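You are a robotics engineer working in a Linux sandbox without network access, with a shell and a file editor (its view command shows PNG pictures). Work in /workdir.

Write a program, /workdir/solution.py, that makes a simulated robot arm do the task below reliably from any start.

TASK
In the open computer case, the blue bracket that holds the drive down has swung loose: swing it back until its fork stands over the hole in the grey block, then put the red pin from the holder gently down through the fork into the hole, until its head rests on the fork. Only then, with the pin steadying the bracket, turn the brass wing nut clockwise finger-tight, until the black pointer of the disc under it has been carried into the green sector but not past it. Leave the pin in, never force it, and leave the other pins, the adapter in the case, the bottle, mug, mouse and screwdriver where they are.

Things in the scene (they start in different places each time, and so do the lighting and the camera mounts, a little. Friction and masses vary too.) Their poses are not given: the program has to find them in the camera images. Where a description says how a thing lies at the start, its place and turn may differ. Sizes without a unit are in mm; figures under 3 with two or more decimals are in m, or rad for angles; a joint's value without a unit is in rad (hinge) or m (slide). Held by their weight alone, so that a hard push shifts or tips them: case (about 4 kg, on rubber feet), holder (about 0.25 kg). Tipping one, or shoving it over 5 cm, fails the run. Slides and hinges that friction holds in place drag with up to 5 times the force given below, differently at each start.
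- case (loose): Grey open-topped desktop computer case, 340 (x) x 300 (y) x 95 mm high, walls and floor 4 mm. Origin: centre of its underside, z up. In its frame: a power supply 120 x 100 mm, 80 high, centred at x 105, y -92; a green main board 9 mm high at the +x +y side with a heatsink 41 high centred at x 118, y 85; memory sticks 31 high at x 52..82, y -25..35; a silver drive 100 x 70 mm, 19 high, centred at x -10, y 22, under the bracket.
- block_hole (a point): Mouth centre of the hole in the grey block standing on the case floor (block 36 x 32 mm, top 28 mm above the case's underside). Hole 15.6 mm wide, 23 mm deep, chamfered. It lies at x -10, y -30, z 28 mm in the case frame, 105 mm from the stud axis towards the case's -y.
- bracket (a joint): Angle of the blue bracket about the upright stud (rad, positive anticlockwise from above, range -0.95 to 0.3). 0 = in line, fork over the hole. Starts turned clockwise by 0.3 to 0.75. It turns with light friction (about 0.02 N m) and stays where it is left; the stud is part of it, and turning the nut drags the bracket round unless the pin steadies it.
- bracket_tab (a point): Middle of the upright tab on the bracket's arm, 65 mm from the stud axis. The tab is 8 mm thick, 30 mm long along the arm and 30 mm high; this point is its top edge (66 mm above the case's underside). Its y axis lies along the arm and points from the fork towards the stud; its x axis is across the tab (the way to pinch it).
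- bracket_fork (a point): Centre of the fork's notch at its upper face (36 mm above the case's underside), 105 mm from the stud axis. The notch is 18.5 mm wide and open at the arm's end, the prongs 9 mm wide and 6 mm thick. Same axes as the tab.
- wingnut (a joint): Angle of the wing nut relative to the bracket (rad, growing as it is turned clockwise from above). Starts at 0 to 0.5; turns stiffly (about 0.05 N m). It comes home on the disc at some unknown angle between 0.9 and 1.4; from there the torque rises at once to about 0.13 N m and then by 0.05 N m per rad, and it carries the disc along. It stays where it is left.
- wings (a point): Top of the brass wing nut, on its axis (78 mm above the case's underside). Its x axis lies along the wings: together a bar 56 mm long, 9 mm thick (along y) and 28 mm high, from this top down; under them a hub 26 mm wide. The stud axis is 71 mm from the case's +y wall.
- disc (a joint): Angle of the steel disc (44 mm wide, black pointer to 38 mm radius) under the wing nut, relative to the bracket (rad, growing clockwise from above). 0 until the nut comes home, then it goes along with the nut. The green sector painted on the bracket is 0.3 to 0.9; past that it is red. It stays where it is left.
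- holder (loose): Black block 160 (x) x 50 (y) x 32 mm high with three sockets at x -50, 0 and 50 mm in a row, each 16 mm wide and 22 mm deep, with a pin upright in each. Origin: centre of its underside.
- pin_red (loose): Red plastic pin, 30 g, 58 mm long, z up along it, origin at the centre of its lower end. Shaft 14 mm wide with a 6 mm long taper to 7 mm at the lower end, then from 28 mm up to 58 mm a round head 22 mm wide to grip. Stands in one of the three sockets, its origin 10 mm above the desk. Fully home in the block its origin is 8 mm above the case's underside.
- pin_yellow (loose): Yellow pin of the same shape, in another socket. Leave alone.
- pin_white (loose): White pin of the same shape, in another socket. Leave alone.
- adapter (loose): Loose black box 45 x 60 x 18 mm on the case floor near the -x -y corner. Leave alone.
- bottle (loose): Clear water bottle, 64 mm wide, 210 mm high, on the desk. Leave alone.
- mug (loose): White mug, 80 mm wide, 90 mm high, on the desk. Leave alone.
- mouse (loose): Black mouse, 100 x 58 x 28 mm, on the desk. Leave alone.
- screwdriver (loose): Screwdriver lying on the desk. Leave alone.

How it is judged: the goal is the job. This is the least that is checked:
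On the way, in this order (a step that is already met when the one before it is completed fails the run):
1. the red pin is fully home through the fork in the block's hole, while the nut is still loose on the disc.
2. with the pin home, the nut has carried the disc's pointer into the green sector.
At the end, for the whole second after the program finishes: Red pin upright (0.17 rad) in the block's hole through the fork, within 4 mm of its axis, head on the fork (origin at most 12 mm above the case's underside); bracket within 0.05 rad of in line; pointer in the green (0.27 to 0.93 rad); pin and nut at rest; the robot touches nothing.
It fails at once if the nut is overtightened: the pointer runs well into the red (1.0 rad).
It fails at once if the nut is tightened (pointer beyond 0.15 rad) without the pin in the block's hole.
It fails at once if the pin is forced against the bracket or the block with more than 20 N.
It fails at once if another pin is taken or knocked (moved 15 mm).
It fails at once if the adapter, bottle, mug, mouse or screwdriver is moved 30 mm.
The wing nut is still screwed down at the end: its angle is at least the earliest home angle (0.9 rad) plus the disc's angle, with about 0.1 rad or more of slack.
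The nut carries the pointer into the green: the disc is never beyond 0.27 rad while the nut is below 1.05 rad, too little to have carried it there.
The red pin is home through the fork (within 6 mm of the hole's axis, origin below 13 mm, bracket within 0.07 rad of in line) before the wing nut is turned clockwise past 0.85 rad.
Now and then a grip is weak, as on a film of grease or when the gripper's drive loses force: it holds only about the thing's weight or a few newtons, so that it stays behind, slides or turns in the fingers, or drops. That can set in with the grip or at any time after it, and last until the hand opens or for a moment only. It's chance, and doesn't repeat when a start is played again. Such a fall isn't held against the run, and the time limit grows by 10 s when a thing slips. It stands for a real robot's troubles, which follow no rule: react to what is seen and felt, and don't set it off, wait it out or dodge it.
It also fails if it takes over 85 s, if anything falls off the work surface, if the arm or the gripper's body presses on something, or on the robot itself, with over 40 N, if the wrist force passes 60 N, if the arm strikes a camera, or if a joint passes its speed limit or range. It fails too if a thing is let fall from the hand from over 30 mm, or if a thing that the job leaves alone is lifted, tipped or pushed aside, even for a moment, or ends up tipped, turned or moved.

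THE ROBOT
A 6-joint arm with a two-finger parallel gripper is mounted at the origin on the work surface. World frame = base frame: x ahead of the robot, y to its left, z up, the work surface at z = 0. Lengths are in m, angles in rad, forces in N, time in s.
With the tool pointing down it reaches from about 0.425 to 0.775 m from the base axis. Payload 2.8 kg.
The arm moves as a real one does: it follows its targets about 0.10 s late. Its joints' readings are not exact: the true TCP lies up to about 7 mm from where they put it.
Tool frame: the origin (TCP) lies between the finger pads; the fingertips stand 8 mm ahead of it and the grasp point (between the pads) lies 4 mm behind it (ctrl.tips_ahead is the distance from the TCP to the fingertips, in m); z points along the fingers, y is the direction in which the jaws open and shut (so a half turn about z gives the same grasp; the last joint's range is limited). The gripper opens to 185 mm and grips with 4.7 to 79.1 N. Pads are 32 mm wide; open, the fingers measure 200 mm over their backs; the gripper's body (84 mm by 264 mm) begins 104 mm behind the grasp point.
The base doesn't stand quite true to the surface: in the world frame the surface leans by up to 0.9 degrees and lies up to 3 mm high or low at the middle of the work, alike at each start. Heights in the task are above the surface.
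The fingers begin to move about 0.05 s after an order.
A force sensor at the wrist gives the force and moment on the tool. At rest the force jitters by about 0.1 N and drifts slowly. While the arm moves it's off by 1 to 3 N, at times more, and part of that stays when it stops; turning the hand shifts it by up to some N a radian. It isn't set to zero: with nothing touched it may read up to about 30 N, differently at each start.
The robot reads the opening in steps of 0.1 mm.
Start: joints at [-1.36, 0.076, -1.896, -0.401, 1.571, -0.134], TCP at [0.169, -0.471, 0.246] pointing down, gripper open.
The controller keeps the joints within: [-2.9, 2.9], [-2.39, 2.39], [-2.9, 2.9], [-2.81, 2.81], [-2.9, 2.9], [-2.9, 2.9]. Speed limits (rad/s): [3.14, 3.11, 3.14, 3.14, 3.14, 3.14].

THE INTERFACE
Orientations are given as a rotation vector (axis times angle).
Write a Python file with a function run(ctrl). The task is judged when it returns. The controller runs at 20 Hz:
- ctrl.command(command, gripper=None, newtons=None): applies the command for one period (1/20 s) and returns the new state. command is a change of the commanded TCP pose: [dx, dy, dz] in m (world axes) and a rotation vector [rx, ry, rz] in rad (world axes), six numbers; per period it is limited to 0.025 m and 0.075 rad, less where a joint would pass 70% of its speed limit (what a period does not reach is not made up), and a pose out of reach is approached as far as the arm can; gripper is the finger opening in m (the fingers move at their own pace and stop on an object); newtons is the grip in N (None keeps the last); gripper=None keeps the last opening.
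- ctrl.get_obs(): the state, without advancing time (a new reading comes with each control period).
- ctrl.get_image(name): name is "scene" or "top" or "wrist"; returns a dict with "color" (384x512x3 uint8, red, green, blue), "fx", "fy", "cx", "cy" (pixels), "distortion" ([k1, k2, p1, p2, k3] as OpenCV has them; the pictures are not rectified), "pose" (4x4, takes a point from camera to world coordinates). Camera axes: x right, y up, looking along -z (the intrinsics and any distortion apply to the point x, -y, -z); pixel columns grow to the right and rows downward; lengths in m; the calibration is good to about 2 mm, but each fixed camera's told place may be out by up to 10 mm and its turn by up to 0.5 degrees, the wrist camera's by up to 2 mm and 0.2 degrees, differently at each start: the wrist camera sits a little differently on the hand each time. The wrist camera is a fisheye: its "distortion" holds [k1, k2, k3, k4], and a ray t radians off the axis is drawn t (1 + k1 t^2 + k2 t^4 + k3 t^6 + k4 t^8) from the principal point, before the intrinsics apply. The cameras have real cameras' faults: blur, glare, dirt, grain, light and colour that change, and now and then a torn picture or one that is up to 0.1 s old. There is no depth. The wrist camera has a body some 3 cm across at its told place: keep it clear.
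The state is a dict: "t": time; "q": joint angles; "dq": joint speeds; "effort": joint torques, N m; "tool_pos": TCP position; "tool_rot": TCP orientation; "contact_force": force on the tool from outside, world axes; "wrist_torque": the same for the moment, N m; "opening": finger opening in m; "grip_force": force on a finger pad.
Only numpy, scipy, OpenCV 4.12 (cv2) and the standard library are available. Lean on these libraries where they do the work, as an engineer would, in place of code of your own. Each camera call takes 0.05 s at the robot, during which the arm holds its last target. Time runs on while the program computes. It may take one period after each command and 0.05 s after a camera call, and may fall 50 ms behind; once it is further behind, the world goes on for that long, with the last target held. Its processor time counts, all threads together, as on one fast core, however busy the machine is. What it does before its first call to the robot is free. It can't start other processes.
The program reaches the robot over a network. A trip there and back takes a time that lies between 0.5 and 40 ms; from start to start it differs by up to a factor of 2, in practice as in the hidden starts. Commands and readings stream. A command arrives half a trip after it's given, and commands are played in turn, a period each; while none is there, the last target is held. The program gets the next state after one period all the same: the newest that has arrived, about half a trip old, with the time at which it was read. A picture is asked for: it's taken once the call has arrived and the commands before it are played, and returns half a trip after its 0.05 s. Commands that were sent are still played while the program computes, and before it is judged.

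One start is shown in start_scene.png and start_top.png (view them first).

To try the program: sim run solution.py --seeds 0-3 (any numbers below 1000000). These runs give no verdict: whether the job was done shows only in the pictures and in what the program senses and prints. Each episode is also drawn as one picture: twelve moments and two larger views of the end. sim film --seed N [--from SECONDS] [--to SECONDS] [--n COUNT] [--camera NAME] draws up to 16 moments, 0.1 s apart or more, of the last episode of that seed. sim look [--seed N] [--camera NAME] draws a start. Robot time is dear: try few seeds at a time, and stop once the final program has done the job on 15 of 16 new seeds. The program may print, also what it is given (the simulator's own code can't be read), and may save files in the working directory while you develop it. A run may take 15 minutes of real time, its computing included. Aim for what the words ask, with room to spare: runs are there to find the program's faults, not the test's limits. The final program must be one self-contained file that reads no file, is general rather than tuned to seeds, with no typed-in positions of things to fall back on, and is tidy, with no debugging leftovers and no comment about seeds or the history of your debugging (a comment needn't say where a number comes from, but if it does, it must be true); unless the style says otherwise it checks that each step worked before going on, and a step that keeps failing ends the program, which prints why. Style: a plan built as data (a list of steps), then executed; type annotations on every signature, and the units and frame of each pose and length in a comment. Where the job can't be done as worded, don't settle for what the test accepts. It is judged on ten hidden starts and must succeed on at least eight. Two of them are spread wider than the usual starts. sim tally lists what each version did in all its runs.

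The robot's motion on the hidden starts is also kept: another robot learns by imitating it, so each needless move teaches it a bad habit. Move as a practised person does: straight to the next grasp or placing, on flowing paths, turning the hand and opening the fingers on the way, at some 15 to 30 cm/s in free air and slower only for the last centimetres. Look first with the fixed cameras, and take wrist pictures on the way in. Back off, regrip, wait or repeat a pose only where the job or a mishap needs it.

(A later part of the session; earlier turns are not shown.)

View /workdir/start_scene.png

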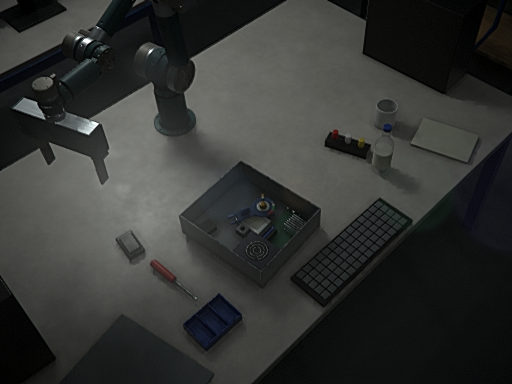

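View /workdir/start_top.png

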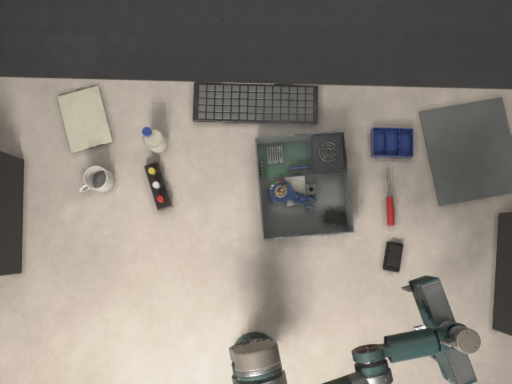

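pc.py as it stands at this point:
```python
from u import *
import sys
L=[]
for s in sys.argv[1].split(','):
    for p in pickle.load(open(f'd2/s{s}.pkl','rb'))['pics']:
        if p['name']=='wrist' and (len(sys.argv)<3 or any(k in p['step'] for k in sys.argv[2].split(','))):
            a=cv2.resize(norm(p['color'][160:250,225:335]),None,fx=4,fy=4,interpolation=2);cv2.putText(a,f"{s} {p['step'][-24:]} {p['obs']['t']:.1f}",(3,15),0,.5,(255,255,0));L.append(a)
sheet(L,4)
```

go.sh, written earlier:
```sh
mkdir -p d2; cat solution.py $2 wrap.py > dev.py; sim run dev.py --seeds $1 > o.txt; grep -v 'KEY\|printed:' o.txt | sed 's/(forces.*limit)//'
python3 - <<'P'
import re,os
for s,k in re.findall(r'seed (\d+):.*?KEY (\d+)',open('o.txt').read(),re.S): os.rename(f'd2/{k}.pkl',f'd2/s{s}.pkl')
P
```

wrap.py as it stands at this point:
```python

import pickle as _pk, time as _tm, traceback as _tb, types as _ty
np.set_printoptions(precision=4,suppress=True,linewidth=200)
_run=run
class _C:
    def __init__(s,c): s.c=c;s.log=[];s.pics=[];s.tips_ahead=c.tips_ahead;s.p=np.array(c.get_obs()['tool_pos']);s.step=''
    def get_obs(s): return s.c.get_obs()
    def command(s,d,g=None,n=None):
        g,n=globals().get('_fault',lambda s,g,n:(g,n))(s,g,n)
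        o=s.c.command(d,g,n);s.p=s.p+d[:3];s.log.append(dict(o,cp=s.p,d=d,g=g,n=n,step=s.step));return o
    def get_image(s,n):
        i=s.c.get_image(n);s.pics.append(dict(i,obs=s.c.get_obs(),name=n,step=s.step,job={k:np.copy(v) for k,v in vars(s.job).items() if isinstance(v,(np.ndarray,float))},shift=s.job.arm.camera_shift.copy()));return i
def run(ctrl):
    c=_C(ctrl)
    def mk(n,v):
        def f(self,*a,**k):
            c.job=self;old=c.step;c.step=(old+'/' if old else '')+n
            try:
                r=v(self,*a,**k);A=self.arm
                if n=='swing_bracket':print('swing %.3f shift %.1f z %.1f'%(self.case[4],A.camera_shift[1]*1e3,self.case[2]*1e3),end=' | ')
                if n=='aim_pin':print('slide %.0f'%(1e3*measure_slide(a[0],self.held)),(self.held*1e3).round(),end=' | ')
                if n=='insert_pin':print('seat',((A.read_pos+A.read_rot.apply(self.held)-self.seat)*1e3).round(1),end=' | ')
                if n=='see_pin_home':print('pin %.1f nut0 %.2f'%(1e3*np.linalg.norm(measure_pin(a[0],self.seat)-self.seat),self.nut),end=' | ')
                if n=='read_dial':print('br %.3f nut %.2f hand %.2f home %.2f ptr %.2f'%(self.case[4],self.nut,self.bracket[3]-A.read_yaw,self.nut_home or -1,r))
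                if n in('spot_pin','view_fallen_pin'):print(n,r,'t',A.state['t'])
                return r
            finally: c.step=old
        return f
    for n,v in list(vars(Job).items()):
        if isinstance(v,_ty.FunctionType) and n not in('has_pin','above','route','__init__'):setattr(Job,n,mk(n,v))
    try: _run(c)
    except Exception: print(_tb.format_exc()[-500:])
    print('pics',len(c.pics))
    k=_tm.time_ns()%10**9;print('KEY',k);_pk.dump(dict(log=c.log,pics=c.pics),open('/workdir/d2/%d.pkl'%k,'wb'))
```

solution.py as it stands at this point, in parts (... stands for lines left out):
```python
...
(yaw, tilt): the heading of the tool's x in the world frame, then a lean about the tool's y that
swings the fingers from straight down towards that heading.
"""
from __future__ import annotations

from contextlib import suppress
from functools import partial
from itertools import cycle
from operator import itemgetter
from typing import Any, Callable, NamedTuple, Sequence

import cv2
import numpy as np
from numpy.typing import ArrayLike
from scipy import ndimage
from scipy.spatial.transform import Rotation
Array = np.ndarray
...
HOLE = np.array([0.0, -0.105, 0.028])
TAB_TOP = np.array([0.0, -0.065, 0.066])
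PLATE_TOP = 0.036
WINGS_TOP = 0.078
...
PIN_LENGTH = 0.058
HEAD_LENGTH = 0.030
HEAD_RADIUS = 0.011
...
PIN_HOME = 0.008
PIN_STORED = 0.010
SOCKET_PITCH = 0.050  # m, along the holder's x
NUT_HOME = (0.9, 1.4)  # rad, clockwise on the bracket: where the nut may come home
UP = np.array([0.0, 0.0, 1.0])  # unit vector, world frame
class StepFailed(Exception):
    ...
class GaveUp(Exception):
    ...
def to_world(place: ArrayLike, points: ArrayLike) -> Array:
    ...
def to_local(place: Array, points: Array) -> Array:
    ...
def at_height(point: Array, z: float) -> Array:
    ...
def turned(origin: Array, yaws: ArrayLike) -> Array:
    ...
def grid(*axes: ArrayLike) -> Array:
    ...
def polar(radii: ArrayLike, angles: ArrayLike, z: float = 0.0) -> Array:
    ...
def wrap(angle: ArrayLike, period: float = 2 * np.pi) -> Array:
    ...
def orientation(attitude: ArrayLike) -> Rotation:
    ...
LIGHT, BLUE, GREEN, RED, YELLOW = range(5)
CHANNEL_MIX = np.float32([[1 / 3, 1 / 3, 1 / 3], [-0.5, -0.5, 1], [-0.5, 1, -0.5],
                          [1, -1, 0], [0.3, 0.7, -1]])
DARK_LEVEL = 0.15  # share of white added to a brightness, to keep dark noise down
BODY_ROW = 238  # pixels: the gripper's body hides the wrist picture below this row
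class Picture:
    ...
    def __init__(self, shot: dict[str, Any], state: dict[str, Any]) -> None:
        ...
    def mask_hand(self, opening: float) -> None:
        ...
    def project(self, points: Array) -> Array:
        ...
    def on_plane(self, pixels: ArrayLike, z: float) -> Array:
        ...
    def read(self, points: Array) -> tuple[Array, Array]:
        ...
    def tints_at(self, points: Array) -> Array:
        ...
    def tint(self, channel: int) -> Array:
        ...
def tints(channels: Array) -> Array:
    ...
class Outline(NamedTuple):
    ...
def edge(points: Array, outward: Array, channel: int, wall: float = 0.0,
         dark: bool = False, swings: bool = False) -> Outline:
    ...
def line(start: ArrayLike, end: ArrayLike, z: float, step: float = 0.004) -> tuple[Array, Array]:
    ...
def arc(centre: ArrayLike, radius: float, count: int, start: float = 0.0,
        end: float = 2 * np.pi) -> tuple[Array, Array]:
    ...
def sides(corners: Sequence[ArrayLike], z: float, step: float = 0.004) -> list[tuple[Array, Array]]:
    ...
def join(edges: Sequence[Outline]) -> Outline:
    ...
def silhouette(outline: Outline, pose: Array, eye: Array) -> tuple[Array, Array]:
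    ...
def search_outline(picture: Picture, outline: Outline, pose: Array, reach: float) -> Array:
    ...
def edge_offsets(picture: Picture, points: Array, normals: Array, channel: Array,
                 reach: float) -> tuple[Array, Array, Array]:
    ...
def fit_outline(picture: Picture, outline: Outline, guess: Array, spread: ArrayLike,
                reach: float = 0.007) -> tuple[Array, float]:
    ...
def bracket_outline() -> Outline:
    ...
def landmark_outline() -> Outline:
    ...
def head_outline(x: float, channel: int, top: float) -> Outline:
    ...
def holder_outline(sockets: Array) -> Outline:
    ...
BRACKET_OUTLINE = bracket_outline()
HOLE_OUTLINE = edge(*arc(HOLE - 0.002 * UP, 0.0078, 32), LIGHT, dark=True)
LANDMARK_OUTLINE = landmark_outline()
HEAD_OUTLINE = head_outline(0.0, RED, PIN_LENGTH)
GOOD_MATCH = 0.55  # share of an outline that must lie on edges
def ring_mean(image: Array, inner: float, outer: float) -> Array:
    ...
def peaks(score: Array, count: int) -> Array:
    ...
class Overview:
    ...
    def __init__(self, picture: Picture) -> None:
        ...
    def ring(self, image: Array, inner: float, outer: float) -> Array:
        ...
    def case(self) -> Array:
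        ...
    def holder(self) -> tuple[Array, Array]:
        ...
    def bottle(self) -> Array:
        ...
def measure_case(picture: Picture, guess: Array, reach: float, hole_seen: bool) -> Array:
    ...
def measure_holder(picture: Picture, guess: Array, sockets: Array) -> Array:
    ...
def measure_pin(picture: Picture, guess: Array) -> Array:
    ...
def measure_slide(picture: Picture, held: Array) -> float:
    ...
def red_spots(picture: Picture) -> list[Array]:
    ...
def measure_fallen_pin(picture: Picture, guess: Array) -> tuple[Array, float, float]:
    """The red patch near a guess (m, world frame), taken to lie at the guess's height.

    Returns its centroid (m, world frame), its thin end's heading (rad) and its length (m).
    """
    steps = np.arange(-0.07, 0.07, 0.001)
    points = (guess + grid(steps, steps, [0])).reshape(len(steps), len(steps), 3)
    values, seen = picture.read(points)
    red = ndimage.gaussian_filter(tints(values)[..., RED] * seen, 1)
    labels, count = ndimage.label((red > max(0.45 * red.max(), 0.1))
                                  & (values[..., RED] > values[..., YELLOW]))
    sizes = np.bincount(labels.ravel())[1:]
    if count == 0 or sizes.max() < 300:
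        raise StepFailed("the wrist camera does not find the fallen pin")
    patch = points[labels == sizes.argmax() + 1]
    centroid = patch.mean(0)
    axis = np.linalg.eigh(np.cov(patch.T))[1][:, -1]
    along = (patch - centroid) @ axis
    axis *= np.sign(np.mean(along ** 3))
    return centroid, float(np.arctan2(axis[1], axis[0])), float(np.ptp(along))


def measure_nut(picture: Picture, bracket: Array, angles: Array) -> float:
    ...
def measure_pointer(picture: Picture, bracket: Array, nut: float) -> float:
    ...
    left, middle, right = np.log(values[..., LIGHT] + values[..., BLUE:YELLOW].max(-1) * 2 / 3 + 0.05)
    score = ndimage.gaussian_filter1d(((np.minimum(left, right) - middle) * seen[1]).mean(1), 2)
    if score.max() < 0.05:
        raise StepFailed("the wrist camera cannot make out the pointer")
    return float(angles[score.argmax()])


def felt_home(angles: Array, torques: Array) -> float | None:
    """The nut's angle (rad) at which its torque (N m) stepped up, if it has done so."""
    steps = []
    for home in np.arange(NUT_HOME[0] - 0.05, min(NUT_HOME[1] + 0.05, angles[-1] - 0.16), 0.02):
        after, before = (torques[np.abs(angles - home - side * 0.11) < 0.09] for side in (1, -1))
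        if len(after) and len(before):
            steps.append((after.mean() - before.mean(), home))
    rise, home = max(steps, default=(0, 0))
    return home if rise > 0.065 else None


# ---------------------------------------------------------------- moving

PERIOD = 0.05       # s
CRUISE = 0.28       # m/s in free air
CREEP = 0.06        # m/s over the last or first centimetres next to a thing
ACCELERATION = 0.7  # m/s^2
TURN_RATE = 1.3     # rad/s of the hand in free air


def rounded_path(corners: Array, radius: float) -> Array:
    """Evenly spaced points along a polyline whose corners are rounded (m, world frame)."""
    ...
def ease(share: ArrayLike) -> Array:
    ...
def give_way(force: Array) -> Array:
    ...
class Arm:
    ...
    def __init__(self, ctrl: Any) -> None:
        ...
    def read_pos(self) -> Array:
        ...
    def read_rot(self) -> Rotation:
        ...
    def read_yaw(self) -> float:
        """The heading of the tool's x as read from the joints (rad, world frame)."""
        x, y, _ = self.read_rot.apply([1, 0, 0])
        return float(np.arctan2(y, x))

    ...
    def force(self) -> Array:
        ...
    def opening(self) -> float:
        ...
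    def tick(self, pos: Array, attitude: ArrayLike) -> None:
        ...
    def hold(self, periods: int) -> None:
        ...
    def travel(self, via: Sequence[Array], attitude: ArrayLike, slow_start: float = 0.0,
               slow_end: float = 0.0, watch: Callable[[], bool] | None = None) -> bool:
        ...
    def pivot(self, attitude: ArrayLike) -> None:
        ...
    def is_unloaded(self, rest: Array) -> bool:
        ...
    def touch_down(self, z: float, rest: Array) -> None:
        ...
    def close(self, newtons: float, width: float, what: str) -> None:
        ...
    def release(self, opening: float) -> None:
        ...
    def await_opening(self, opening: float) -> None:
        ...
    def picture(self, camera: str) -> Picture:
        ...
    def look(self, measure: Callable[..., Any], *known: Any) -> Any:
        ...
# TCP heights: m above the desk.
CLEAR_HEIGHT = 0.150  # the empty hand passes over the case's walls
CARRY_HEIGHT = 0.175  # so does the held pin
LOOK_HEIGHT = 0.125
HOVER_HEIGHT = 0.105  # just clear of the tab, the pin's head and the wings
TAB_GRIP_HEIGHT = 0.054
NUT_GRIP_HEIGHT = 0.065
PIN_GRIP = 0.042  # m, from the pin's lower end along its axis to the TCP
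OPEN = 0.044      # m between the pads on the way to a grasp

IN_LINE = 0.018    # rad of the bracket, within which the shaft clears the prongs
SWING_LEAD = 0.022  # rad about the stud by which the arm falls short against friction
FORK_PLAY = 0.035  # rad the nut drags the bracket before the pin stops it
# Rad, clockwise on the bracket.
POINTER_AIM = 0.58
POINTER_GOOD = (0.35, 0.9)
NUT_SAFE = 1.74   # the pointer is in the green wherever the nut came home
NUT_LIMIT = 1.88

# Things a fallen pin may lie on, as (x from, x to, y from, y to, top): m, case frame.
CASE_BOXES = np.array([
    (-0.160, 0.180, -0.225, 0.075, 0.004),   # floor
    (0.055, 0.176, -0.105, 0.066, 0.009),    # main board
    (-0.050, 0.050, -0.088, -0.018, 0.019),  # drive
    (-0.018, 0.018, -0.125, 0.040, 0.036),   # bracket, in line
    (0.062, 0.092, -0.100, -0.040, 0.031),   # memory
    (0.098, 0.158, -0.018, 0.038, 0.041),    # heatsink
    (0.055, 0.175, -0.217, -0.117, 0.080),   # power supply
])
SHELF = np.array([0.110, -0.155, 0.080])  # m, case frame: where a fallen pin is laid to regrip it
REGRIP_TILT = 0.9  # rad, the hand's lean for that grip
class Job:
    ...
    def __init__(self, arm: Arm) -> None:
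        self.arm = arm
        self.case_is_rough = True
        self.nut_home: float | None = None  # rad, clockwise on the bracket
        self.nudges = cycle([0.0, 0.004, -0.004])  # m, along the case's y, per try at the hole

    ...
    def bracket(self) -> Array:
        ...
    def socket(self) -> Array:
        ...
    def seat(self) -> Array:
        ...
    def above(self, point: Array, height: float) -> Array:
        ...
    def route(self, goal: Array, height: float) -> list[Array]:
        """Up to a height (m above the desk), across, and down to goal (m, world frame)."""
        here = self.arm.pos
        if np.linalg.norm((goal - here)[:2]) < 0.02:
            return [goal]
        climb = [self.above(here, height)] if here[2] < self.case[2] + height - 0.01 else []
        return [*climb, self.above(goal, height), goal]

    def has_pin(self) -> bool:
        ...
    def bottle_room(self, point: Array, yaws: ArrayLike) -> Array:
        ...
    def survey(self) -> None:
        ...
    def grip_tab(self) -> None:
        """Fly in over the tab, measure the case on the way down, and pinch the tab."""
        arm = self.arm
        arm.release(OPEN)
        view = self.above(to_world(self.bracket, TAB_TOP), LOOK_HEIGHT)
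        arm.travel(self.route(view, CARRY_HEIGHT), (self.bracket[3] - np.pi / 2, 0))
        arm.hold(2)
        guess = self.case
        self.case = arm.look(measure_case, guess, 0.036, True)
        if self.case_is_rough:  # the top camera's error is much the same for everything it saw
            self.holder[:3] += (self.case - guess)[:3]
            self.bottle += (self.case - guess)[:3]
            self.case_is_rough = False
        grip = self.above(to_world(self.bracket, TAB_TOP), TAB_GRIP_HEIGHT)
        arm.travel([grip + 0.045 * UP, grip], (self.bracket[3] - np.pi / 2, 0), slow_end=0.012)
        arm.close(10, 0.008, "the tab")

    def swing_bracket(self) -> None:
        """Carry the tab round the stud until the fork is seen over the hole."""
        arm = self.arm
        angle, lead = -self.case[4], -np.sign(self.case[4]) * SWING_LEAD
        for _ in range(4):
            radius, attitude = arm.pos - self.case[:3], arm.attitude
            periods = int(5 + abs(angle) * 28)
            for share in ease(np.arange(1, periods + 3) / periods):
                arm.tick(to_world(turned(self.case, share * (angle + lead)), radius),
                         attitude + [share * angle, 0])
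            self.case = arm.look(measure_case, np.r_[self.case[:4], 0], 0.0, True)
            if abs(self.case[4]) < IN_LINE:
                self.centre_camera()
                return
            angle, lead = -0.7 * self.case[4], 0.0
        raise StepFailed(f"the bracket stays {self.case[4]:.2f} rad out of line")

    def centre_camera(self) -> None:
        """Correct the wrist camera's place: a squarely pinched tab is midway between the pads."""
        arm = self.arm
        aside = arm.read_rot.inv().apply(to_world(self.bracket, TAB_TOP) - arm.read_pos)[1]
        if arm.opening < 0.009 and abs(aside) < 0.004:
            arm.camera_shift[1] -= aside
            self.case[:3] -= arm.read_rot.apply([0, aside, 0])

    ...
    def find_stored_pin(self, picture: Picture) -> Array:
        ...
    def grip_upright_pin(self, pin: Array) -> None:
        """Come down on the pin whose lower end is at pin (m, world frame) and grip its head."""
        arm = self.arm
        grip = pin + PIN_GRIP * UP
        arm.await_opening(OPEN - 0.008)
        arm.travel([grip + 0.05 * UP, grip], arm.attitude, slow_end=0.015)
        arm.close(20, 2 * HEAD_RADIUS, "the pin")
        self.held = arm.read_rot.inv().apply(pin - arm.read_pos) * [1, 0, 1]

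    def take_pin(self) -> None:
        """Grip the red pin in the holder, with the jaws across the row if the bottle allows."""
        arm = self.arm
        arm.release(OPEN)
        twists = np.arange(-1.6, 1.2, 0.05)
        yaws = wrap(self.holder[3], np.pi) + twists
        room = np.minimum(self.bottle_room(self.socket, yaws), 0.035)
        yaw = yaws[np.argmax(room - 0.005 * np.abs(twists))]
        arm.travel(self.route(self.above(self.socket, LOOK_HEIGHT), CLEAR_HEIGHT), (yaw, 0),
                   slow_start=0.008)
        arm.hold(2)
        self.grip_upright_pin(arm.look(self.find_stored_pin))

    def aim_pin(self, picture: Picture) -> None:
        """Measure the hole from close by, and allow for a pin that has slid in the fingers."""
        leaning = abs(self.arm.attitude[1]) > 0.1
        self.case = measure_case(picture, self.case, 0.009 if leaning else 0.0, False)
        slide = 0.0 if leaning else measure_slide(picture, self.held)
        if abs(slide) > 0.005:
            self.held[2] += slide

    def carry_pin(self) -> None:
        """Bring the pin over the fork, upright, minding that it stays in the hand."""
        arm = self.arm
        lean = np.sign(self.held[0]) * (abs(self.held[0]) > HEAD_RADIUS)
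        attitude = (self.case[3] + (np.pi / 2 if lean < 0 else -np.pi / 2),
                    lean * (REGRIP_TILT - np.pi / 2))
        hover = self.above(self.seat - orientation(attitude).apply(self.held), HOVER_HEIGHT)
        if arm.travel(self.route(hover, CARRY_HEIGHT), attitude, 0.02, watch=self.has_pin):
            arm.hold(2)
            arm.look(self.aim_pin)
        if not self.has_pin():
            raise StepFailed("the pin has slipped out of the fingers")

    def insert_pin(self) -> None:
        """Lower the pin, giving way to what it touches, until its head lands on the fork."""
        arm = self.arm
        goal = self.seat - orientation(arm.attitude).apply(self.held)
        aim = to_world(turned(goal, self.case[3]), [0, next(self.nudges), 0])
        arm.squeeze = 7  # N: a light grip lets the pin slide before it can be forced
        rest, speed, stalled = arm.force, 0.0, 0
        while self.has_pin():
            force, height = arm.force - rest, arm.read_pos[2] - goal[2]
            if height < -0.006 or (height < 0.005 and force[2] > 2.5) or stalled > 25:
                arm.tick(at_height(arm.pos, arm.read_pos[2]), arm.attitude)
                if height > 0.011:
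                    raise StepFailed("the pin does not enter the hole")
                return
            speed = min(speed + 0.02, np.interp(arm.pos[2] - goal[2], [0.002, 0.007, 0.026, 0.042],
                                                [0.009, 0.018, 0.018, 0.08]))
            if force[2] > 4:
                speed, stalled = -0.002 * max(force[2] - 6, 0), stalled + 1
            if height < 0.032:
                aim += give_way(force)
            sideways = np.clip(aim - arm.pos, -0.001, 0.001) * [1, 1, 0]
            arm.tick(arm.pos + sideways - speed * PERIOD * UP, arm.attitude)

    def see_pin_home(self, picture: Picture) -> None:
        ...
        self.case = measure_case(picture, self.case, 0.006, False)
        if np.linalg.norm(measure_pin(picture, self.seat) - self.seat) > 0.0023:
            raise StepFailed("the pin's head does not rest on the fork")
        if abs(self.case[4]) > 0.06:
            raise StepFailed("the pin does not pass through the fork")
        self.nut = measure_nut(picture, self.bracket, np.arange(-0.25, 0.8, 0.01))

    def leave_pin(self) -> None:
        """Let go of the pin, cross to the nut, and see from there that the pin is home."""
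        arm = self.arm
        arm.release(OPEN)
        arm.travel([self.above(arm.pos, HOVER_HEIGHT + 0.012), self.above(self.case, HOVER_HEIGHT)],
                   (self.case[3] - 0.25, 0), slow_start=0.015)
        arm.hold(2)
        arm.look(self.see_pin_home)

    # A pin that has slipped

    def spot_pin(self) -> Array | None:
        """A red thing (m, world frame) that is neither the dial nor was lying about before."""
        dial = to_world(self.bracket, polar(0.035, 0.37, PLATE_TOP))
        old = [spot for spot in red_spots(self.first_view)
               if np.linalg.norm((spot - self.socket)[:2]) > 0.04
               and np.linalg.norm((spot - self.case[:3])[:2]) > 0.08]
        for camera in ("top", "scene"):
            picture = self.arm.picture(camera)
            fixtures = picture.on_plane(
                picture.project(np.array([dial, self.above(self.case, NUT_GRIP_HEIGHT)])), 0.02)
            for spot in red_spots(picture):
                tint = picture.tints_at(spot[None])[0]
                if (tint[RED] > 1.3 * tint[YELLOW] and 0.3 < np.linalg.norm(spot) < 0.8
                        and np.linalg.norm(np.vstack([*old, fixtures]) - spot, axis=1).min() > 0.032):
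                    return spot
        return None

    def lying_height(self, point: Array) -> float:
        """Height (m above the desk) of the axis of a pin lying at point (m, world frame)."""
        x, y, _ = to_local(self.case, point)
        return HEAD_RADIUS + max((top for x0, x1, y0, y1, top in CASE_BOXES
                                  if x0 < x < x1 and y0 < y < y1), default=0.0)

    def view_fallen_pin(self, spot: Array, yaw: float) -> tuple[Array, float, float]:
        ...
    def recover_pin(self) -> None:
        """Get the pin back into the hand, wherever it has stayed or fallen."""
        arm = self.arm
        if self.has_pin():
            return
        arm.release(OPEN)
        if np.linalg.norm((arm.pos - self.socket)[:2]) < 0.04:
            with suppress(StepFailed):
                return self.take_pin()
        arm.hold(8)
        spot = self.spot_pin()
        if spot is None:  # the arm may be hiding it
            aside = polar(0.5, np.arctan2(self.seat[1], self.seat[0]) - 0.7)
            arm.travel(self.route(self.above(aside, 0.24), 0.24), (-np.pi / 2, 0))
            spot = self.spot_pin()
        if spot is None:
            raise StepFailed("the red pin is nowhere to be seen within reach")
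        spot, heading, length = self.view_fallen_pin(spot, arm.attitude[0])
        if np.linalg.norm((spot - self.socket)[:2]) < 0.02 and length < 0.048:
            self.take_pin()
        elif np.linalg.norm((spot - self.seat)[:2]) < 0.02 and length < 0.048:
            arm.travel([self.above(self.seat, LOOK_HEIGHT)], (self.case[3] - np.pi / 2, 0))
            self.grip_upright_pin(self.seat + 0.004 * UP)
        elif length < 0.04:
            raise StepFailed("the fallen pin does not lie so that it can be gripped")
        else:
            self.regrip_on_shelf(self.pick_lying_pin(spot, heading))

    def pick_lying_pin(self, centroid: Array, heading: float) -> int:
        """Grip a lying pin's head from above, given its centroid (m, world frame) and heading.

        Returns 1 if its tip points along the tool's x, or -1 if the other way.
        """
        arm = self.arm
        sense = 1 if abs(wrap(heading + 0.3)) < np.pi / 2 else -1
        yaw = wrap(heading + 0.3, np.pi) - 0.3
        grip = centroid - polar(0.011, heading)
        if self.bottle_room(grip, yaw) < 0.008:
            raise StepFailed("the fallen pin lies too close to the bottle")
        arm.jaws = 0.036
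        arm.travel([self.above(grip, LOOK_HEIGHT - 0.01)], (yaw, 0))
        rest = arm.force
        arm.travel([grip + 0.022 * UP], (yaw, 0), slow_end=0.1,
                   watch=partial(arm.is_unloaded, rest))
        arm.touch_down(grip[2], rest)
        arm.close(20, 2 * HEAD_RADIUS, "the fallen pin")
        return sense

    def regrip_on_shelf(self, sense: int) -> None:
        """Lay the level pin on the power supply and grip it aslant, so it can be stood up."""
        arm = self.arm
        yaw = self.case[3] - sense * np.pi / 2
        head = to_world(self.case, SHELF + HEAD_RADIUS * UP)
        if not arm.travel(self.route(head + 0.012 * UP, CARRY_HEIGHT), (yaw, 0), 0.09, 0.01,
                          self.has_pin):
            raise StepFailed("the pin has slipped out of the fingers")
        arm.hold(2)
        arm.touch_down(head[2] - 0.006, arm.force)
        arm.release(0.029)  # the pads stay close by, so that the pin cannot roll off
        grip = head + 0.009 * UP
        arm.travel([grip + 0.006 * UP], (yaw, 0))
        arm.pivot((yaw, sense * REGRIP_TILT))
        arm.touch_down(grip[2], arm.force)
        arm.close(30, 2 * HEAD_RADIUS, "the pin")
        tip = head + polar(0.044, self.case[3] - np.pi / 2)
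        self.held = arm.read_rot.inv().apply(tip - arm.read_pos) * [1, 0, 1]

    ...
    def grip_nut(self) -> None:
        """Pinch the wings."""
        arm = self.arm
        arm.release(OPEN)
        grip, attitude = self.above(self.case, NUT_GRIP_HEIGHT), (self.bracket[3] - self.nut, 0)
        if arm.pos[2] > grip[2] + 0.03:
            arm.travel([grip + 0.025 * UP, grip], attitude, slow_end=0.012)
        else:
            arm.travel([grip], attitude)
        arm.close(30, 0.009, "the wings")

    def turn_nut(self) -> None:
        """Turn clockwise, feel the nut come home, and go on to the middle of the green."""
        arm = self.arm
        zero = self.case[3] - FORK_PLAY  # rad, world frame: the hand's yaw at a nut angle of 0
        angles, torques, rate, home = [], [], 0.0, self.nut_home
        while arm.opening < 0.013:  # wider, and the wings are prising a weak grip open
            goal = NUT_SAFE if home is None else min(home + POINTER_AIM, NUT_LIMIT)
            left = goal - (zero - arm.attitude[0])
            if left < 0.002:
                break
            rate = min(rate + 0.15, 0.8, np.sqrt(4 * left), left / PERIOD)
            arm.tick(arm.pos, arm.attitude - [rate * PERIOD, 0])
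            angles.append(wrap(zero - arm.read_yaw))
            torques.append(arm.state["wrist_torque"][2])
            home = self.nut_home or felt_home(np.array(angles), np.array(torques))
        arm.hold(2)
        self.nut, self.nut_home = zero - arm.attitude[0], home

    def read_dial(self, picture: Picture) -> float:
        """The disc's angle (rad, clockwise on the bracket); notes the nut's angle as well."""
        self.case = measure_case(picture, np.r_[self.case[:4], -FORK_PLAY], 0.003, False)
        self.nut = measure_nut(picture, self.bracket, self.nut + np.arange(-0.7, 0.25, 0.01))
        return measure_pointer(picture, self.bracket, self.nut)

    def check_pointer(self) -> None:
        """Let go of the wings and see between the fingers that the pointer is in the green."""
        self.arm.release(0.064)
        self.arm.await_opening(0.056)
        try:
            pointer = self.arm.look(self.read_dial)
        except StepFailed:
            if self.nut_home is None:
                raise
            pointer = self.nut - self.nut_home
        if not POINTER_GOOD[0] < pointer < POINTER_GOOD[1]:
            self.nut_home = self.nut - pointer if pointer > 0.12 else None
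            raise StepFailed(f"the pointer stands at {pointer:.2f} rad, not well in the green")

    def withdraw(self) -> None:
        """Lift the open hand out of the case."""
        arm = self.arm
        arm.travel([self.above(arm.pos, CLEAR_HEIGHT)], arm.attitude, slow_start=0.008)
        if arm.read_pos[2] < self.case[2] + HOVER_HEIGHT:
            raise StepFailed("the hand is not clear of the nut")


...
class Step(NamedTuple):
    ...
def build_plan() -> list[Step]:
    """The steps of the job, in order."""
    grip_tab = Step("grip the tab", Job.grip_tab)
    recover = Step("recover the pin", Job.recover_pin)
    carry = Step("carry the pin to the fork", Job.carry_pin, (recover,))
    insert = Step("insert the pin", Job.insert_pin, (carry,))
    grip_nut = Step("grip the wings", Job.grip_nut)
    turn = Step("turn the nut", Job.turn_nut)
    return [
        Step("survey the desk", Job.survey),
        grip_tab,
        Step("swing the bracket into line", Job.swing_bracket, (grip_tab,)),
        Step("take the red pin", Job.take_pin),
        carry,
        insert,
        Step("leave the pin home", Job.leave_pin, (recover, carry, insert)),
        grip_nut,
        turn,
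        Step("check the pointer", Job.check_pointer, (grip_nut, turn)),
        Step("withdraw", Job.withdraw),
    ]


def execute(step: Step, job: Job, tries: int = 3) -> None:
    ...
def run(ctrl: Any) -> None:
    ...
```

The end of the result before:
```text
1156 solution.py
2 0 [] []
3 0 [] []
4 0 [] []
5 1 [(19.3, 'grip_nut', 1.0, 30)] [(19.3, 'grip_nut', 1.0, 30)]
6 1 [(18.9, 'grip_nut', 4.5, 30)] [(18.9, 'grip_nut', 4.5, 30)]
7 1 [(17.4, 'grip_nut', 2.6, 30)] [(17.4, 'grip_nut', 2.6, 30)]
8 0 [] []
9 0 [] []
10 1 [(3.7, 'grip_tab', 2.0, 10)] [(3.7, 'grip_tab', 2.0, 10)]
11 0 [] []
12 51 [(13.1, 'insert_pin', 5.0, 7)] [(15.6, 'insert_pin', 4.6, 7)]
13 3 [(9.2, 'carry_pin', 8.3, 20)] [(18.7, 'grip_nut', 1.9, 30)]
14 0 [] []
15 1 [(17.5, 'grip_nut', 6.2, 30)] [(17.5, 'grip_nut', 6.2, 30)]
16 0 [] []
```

```bash
cd /workdir; cat > ed.py <<'E'
class Ed:
    def __init__(s): s.s=open('/workdir/solution.py').read()
    def between(s,a,b,new):
        assert s.s.count(a)==1,(a,s.s.count(a))
        i=s.s.index(a);j=s.s.index(b,i) if b else len(s.s);s.s=s.s[:i]+new+s.s[j:]
    def rep(s,a,b):
        assert a in s.s,a
        s.s=s.s.replace(a,b)
    def save(s): compile(s.s,'x','exec');open('/workdir/solution.py','w').write(s.s)
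E
python3 - <<'E'
from ed import Ed
e=Ed()
e.between('def felt_home','# ------','''def felt_home(angles: Array, torques: Array) -> float | None:
    """The nut's angle (rad) at which its torque (N m) stepped up, if it has done so.

    The sensor's zero drifts as the hand turns, so each step is fitted on top of a slope.
    """
    steps = []
    for home in np.arange(max(NUT_HOME[0], angles[0] + 0.25),
                          min(NUT_HOME[1] + 0.08, angles[-1] - 0.15), 0.02):
        near = (np.abs(angles - home) < 0.28) & (angles > angles[0] + 0.1)
        past = angles[near] - home
        model = np.c_[np.clip(past / 0.06, -0.5, 0.5), past, np.ones_like(past)]
        steps.append((np.linalg.lstsq(model, torques[near], None)[0][0], home))
    rise, home = max(steps, default=(0, 0))
    return home if rise > 0.043 else None


''')
e.between('PIN_GRIP = ','# Things a fallen','''PIN_GRIP = 0.044  # m, from the pin's lower end along its axis to the TCP
PIN_SQUEEZE = 20  # N
OPEN = 0.044      # m between the pads on the way to a grasp

IN_LINE = 0.018    # rad of the bracket, within which the shaft clears the prongs
FORK_PLAY = 0.035  # rad the nut drags the bracket before the pin stops it
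# Angles of the disc and the nut: rad, clockwise on the bracket.
POINTER_AIM = 0.58
POINTER_GOOD = (0.33, 0.9)
NUT_SAFE = 1.77  # puts the pointer in the green wherever the nut came home
NUT_LIMIT = 1.86

''')
e.rep("arm.close(20, 2 * HEAD","arm.close(PIN_SQUEEZE, 2 * HEAD");e.rep("arm.close(30, 2 * HEAD","arm.close(PIN_SQUEEZE, 2 * HEAD")
e.between('''        arm.close(10, 0.008, "the tab")''','    def centre_camera','''        arm.close(10, 0.008, "the tab")
        self.case = arm.look(measure_case, self.case, 0.0, True)

    def swing_bracket(self) -> None:
        """Carry the tab round the stud until the fork is seen over the hole."""
        arm = self.arm
        for _ in range(3):
            angle, sense = abs(self.case[4]), -np.sign(self.case[4])
            radius, attitude = arm.pos - self.case[:3], arm.attitude
            start = heading_of(arm.read_pos - self.case[:3])
            ordered, rate, left = 0.0, 0.0, angle
            while left > 0.004 + 0.12 * rate and ordered < angle + 0.06:
                # The arm falls short against friction, so the last bit is crept by its readings.
                rate = min(rate + 0.2, 1.0, max(8 * (angle + 0.01 - ordered), 0.08))
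                ordered += rate * PERIOD
                arm.tick(to_world(turned(self.case, sense * ordered), radius),
                         attitude + [sense * min(ordered, angle), 0])
                left = angle - sense * wrap(heading_of(arm.read_pos - self.case[:3]) - start)
            self.case = arm.look(measure_case, np.r_[self.case[:4], 0], 0.0, True)
            if abs(self.case[4]) < IN_LINE:
                self.centre_camera()
                return
        raise StepFailed(f"the bracket stays {self.case[4]:.2f} rad out of line")

''')
e.between('def wrap(','def wrap(','''def heading_of(vector: Array) -> float:
    """The direction (rad, seen from above) of a vector, in the vector's frame."""
    return float(np.arctan2(vector[1], vector[0]))


''')
e.rep('''        x, y, _ = self.read_rot.apply([1, 0, 0])
        return float(np.arctan2(y, x))''','''        return heading_of(self.read_rot.apply([1, 0, 0]))''')
e.rep("float(np.arctan2(axis[1], axis[0]))","heading_of(axis)");e.rep("np.arctan2(self.seat[1], self.seat[0])","heading_of(self.seat)")
e.between('    def aim_pin','    def carry_pin','''    def aim_pin(self, picture: Picture) -> None:
        """Allow for a pin that has slid in the fingers, or for the arm's error when it leans."""
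        if abs(self.arm.attitude[1]) > 0.1:
            self.case = measure_case(picture, self.case, 0.009, False)
        elif abs(slide := measure_slide(picture, self.held)) > 0.006:
            self.held[2] += slide

''')
e.rep('''            arm.hold(2)
            arm.look(self.aim_pin)''','''            arm.hold(3 if lean else 0)
            arm.look(self.aim_pin)''')
e.between("        aim = to_world(turned(goal","    def leave_pin",'''        aim = to_world(turned(goal, self.case[3]), [0, NUDGES[self.misses % len(NUDGES)], 0])
        rest, speed, stalled = arm.force, 0.0, 0
        while self.has_pin():
            height = arm.read_pos[2] - goal[2]
            if height > 0.032:  # still above the fork, so the sensor's zero can be followed
                rest = rest + 0.2 * (arm.force - rest)
            force = arm.force - rest
            # A weak grip lets the landed pin slide up unfelt: stop before the fingers land too.
            seated = height < -0.004 or (height < 0.010 and force[2] > 2.5)
            if seated or stalled > 25:
                arm.tick(at_height(arm.pos, arm.read_pos[2] + 0.0005), arm.attitude)
                if seated:
                    return
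                self.misses += 1
                raise StepFailed("the pin does not enter the hole")
            speed = min(speed + 0.025, np.interp(height, [0.004, 0.010, 0.029, 0.05],
                                                 [0.009, 0.019, 0.019, 0.08]))
            z = arm.pos[2] - speed * PERIOD
            if force[2] > 4:
                z, stalled = max(arm.pos[2], arm.read_pos[2] - 0.001), stalled + 1
            if height < 0.032:
                aim += give_way(force)
            arm.tick(at_height(arm.pos + np.clip(aim - arm.pos, -0.001, 0.001), z), arm.attitude)

    def see_pin_home(self, picture: Picture) -> None:
        """Check the pin from aside, where a head that stands proud seems further off."""
        self.case = measure_case(picture, self.case, 0.006, False)
        shift = measure_pin(picture, self.seat) - self.seat
        away = polar(1.0, heading_of(self.seat - picture.pose[:3, 3]))
        if shift @ away > 0.003 or np.linalg.norm(shift) > 0.0065:
            raise StepFailed("the pin's head does not rest on the fork")
        if abs(self.case[4]) > 0.06:
            raise StepFailed("the pin does not pass through the fork")
        self.nut = measure_nut(picture, self.bracket, np.arange(-0.25, 0.8, 0.01))

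''')
e.rep("        self.nudges = cycle([0.0, 0.004, -0.004])  # m, along the case's y, per try at the hole\n","        self.misses = 0\n");e.rep("from itertools import cycle\n","")
e.rep("IN_LINE = 0.018 ","NUDGES = (0.0, 0.004, -0.004)  # m, along the case's y: the aim at the hole after each miss\nIN_LINE = 0.018 ")
e.between('    def spot_pin','    def lying_height','''    def spot_pin(self) -> Array | None:
        """A red thing (m, world frame) that is neither the dial nor was lying about before."""
        fixtures = np.array([to_world(self.bracket, polar(0.035, 0.37, PLATE_TOP)),
                             self.above(self.case, NUT_GRIP_HEIGHT)])
        rows, columns = np.nonzero(cv2.blur(self.first_view.tint(RED), (3, 3)) > 0.13)
        old = self.first_view.on_plane(np.c_[columns, rows], 0.02)
        old = old[(level_distance(old, self.socket) > 0.045) & (level_distance(old, self.case) > 0.09)]
        for camera in ("wrist", "top", "scene"):
            picture = self.arm.picture(camera)
            dial = picture.on_plane(picture.project(fixtures), 0.02)
            for spot in red_spots(picture):
                tint = picture.tints_at(spot[None])[0]
                if (tint[RED] > max(1.3 * tint[YELLOW], 0.13) and 0.3 < np.linalg.norm(spot) < 0.8
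                        and level_distance(dial, spot).min() > 0.025
                        and level_distance(old, spot).min(initial=1) > 0.04):
                    return spot
        return None

''')
e.rep('''        rows, columns = np.nonzero(cv2.blur(self.first_view.tint(RED), (3, 3)) > 0.13)
''','''        red, yellow = (cv2.blur(self.first_view.tint(colour), (3, 3)) for colour in (RED, YELLOW))
        rows, columns = np.nonzero(red > np.maximum(yellow, 0.13))
''')
e.between('def wrap(','def wrap(','''def level_distance(points: Array, other: Array) -> Array:
    """How far (m) points are from another in the same frame, heights left out."""
    return np.linalg.norm(points[..., :2] - other[:2], axis=-1)


''')
e.rep("np.linalg.norm((goal - here)[:2])","level_distance(goal, here)");e.rep("np.linalg.norm((arm.pos - self.socket)[:2])","level_distance(arm.pos, self.socket)")
e.rep("np.linalg.norm((spot - self.socket)[:2])","level_distance(spot, self.socket)");e.rep("np.linalg.norm((spot - self.seat)[:2])","level_distance(spot, self.seat)")
e.rep('''        elif length < 0.04:
            raise StepFailed("the fallen pin does not lie so that it can be gripped")''','''        elif abs(length - PIN_LENGTH) > 0.014:
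            raise StepFailed("the red thing found is not the pin lying flat")''')
e.between("        arm.hold(2)\n        self.nut, self.nut_home","    def read_dial",'''        self.nut, self.nut_home = zero - arm.attitude[0], home
        for _ in range(3):  # ease off, so that the bracket no longer leans on the pin
            arm.tick(arm.pos, arm.attitude + [(FORK_PLAY + 0.005) / 3, 0])
        arm.hold(2)

''')
e.rep("np.r_[self.case[:4], -FORK_PLAY], 0.003","np.r_[self.case[:4], 0], 0.003")
e.between("    def check_pointer","        try:",'''    def check_pointer(self) -> None:
        """Let go, draw back to where the wings do not hide the pointer, and see it in the green."""
        arm = self.arm
        arm.release(0.064)
        aside = to_world(turned(self.case, arm.attitude[0]), [-0.01, 0.025, HOVER_HEIGHT + 0.01])
        arm.travel([self.above(arm.pos, HOVER_HEIGHT), aside], arm.attitude, slow_start=0.008)
        arm.hold(2)
''')
e.rep("pointer = self.arm.look(self.read_dial)","pointer = arm.look(self.read_dial)")
e.between("\n    def withdraw","\n\n# ------","")
e.rep('''        Step("withdraw", Job.withdraw),\n''','');e.rep('Step("check the pointer"','Step("leave the pointer in the green"')
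e.rep('''        if arm.pos[2] > grip[2] + 0.03:
            arm.travel([grip + 0.025 * UP, grip], attitude, slow_end=0.012)
        else:
            arm.travel([grip], attitude)
''','''        arm.travel([grip + 0.035 * UP, grip], attitude, slow_end=0.012)
''')
e.save()
E
sed -i "s/print('br %.3f nut/print('tilt %.1f'%(1e3*np.linalg.norm(measure_pin(a[0],self.seat)-self.seat)),'br %.3f nut/" wrap.py
bash go.sh 14; grep -q Done o.txt && bash go.sh 10-12;  python3 pc.py 14,10,11,12 swing,check
```

View /workdir/a.png

```text
seed 14: ran (22.69 s)
  peaks : {'wrist_N': 13.11, 'joint_speed': 0.38}
    swing 0.007 shift -0.6 z -0.2 | slide -2 [ 0. -0. 45.] | seat [ 0.6 -0.7 -0.9] | pin 0.4 nut0 0.27 | tilt 4.3 br -0.036 nut 1.62 hand 1.64 home 1.10 ptr 0.51
    Done: the pin is home and the pointer is in the green.
    pics 8
1 run
seed 10: ran (20.96 s, 0.05 s of it while the program computed)
  peaks : {'wrist_N': 15.6, 'joint_speed': 0.47}
    swing 0.002 shift 0.9 z -1.6 | slide -2 [ 0. -0. 45.] | seat [ 0.7 -0.6 -1.1] | pin 0.5 nut0 0.37 | tilt 4.2 br -0.036 nut 1.50 hand 1.52 home 0.98 ptr 0.54
    Done: the pin is home and the pointer is in the green.
    pics 8
seed 11: ran (21.51 s, 0.05 s of it while the program computed)
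  peaks : {'wrist_N': 13.34, 'joint_speed': 0.42}
    swing 0.008 shift -1.4 z -1.3 | slide -2 [ 0. -0. 44.] | seat [ 0.5 -0.5 -0.9] | pin 0.2 nut0 0.02 | tilt 5.0 br -0.036 nut 1.81 hand 1.82 home 1.46 ptr 0.34
    Done: the pin is home and the pointer is in the green.
    pics 8
seed 12: ran (22.82 s)
  peaks : {'wrist_N': 10.67, 'joint_speed': 0.42}
    swing -0.005 shift -0.1 z 0.7 | slide -3 [ 0. -0. 45.] | seat [ 0.6 -0.7  1.4] | pin 0.7 nut0 0.06 | tilt 1.8 br -0.024 nut 1.80 hand 1.83 home 1.42 ptr 0.38
    Done: the pin is home and the pointer is in the green.
    pics 8
3 run
```

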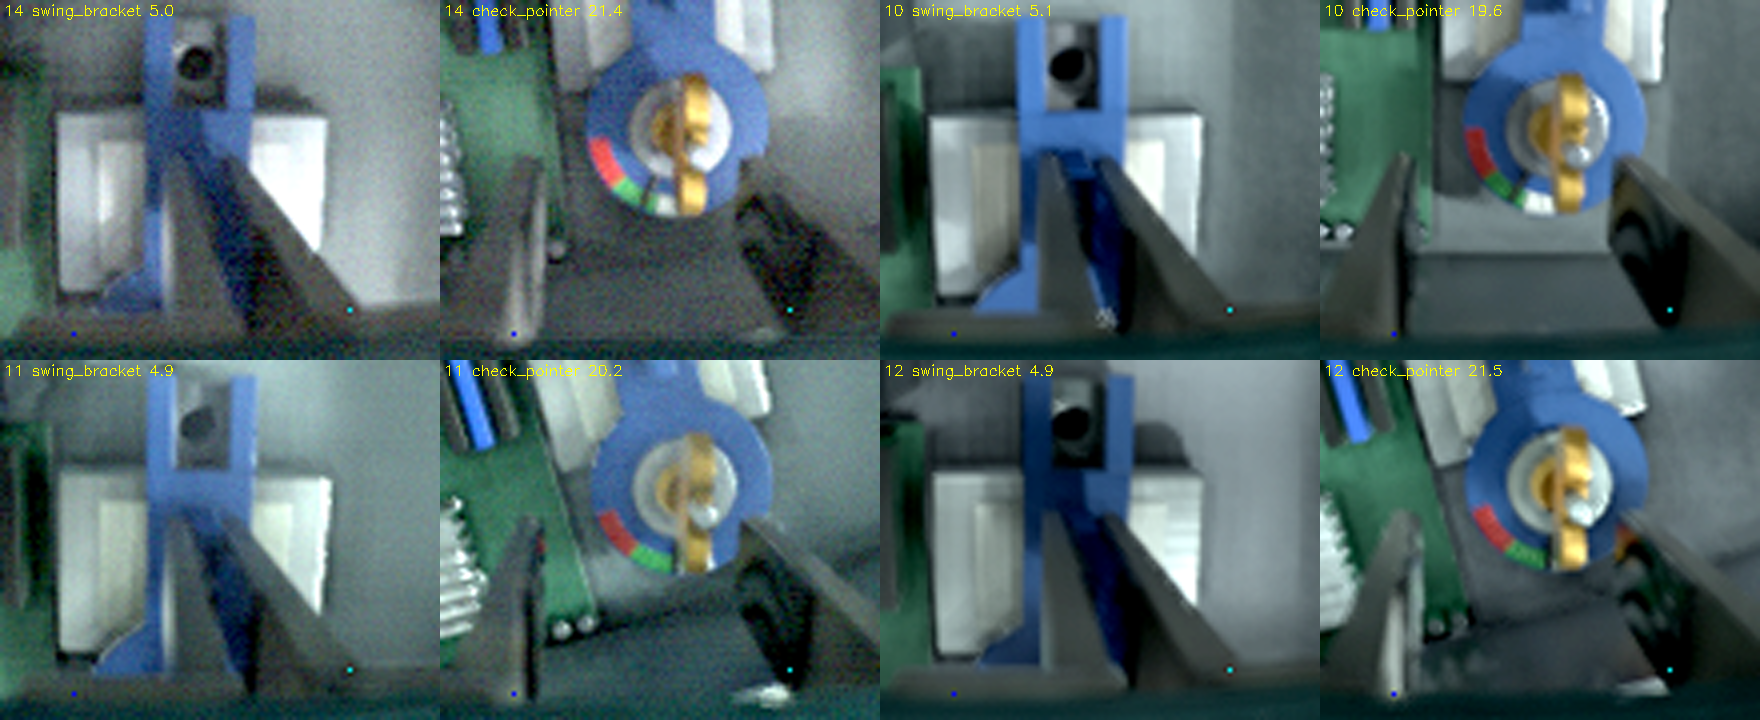

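```bash
cd /workdir; python3 - <<'E'
from ed import Ed
e=Ed()
e.between("        for _ in range(3):  # ease off","        arm.hold(2)\n\n    def read_dial","")
e.rep("POINTER_AIM = 0.58","POINTER_AIM = 0.6");e.rep("NUT_SAFE = 1.77","NUT_SAFE = 1.79");e.rep("NUT_LIMIT = 1.86","NUT_LIMIT = 1.88")
e.save()
E
mk(){ cat > $1 <<E

_n=[0]
def _fault(s,g,n):
    if s.step=='carry_pin' and _n[0]==0:
        j=s.job;p=j.arm.read_pos
        if $2: _n[0]=1;print('INJECT',p,j.arm.state['t'])
    if 0<_n[0]<=$3: _n[0]+=1;return 0.0245,n
    return g,n
E
}
mk fa.py "True" 14; mk fb.py "level_distance(p,j.socket)>.05" 4; mk fc.py "level_distance(p,j.seat)<.03" 4
bash go.sh 17 fa.py; bash go.sh 3 fb.py; bash go.sh 18 fc.py; ls -t pics | head -3
```

```text
seed 17: ran (25.82 s)
  peaks : {'wrist_N': 30.63, 'joint_speed': 0.4}
    swing -0.015 shift -0.2 z 1.2 | INJECT [0.3735 0.2414 0.0525] 8.6917
    Trying again to carry the pin to the fork: the pin has slipped out of the fingers
    slide -2 [ 0. -0. 45.] | seat [ 0.1 -0.5 -4.7] | pin 0.7 nut0 -0.02 | tilt 5.6 br -0.038 nut 1.87 hand 1.87 home 1.36 ptr 0.48
    Done: the pin is home and the pointer is in the green.
    pics 9
1 run
seed 3: ran (48.45 s, 0.1 s of it while the program computed)
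  peaks : {'wrist_N': 11.15, 'joint_speed': 0.55}
    swing -0.008 shift -0.3 z 0.3 | INJECT [0.3731 0.3289 0.1817] 10.1167
    Trying again to carry the pin to the fork: the pin has slipped out of the fingers
    spot_pin [0.4385 0.1251 0.02  ] t 11.3417
    view_fallen_pin (array([0.438 , 0.1171, 0.0113]), -1.2488357399495458, 0.056288142600901925) t 12.3417
    Trying again to recover the pin: the fingers closed to 1 mm, not on the pin
    spot_pin [ 0.6198 -0.3001  0.02  ] t 24.7667
    view_fallen_pin (array([ 0.6211, -0.2637,  0.0913]), -2.726946525768332, 0.04474196472845429) t 26.1667
    slide -9 [-20.   0.  40.] | seat [ 1.  -0.8 -0.3] | pin 4.5 nut0 0.04 | tilt 5.6 br -0.039 nut 1.83 hand 1.85 home 1.26 ptr 0.51
    Done: the pin is home and the pointer is in the green.
    pics 14
1 run
seed 18: ran (25.91 s, 0.14 s of it while the program computed)
  peaks : {'wrist_N': 12.49, 'joint_speed': 0.5}
    swing 0.005 shift -0.7 z 1.5 | INJECT [ 0.4556 -0.1503  0.1721] 11.4167
    Trying again to carry the pin to the fork: the pin has slipped out of the fingers
    spot_pin [ 0.4446 -0.1565  0.02  ] t 12.45
    view_fallen_pin (array([ 0.4409, -0.1677,  0.0485]), -2.310569200141191, 0.02286187578889401) t 13.65
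    slide 5 [-1.  0. 45.] | seat [ 0.8 -0.9  3.6] | pin 0.5 nut0 0.06 | tilt 5.1 br -0.037 nut 1.85 hand 1.88 home 1.30 ptr 0.50
    Done: the pin is home and the pointer is in the green.
    pics 11
1 run
film_47_18.png
film_46_3.png
film_45_17.png
```

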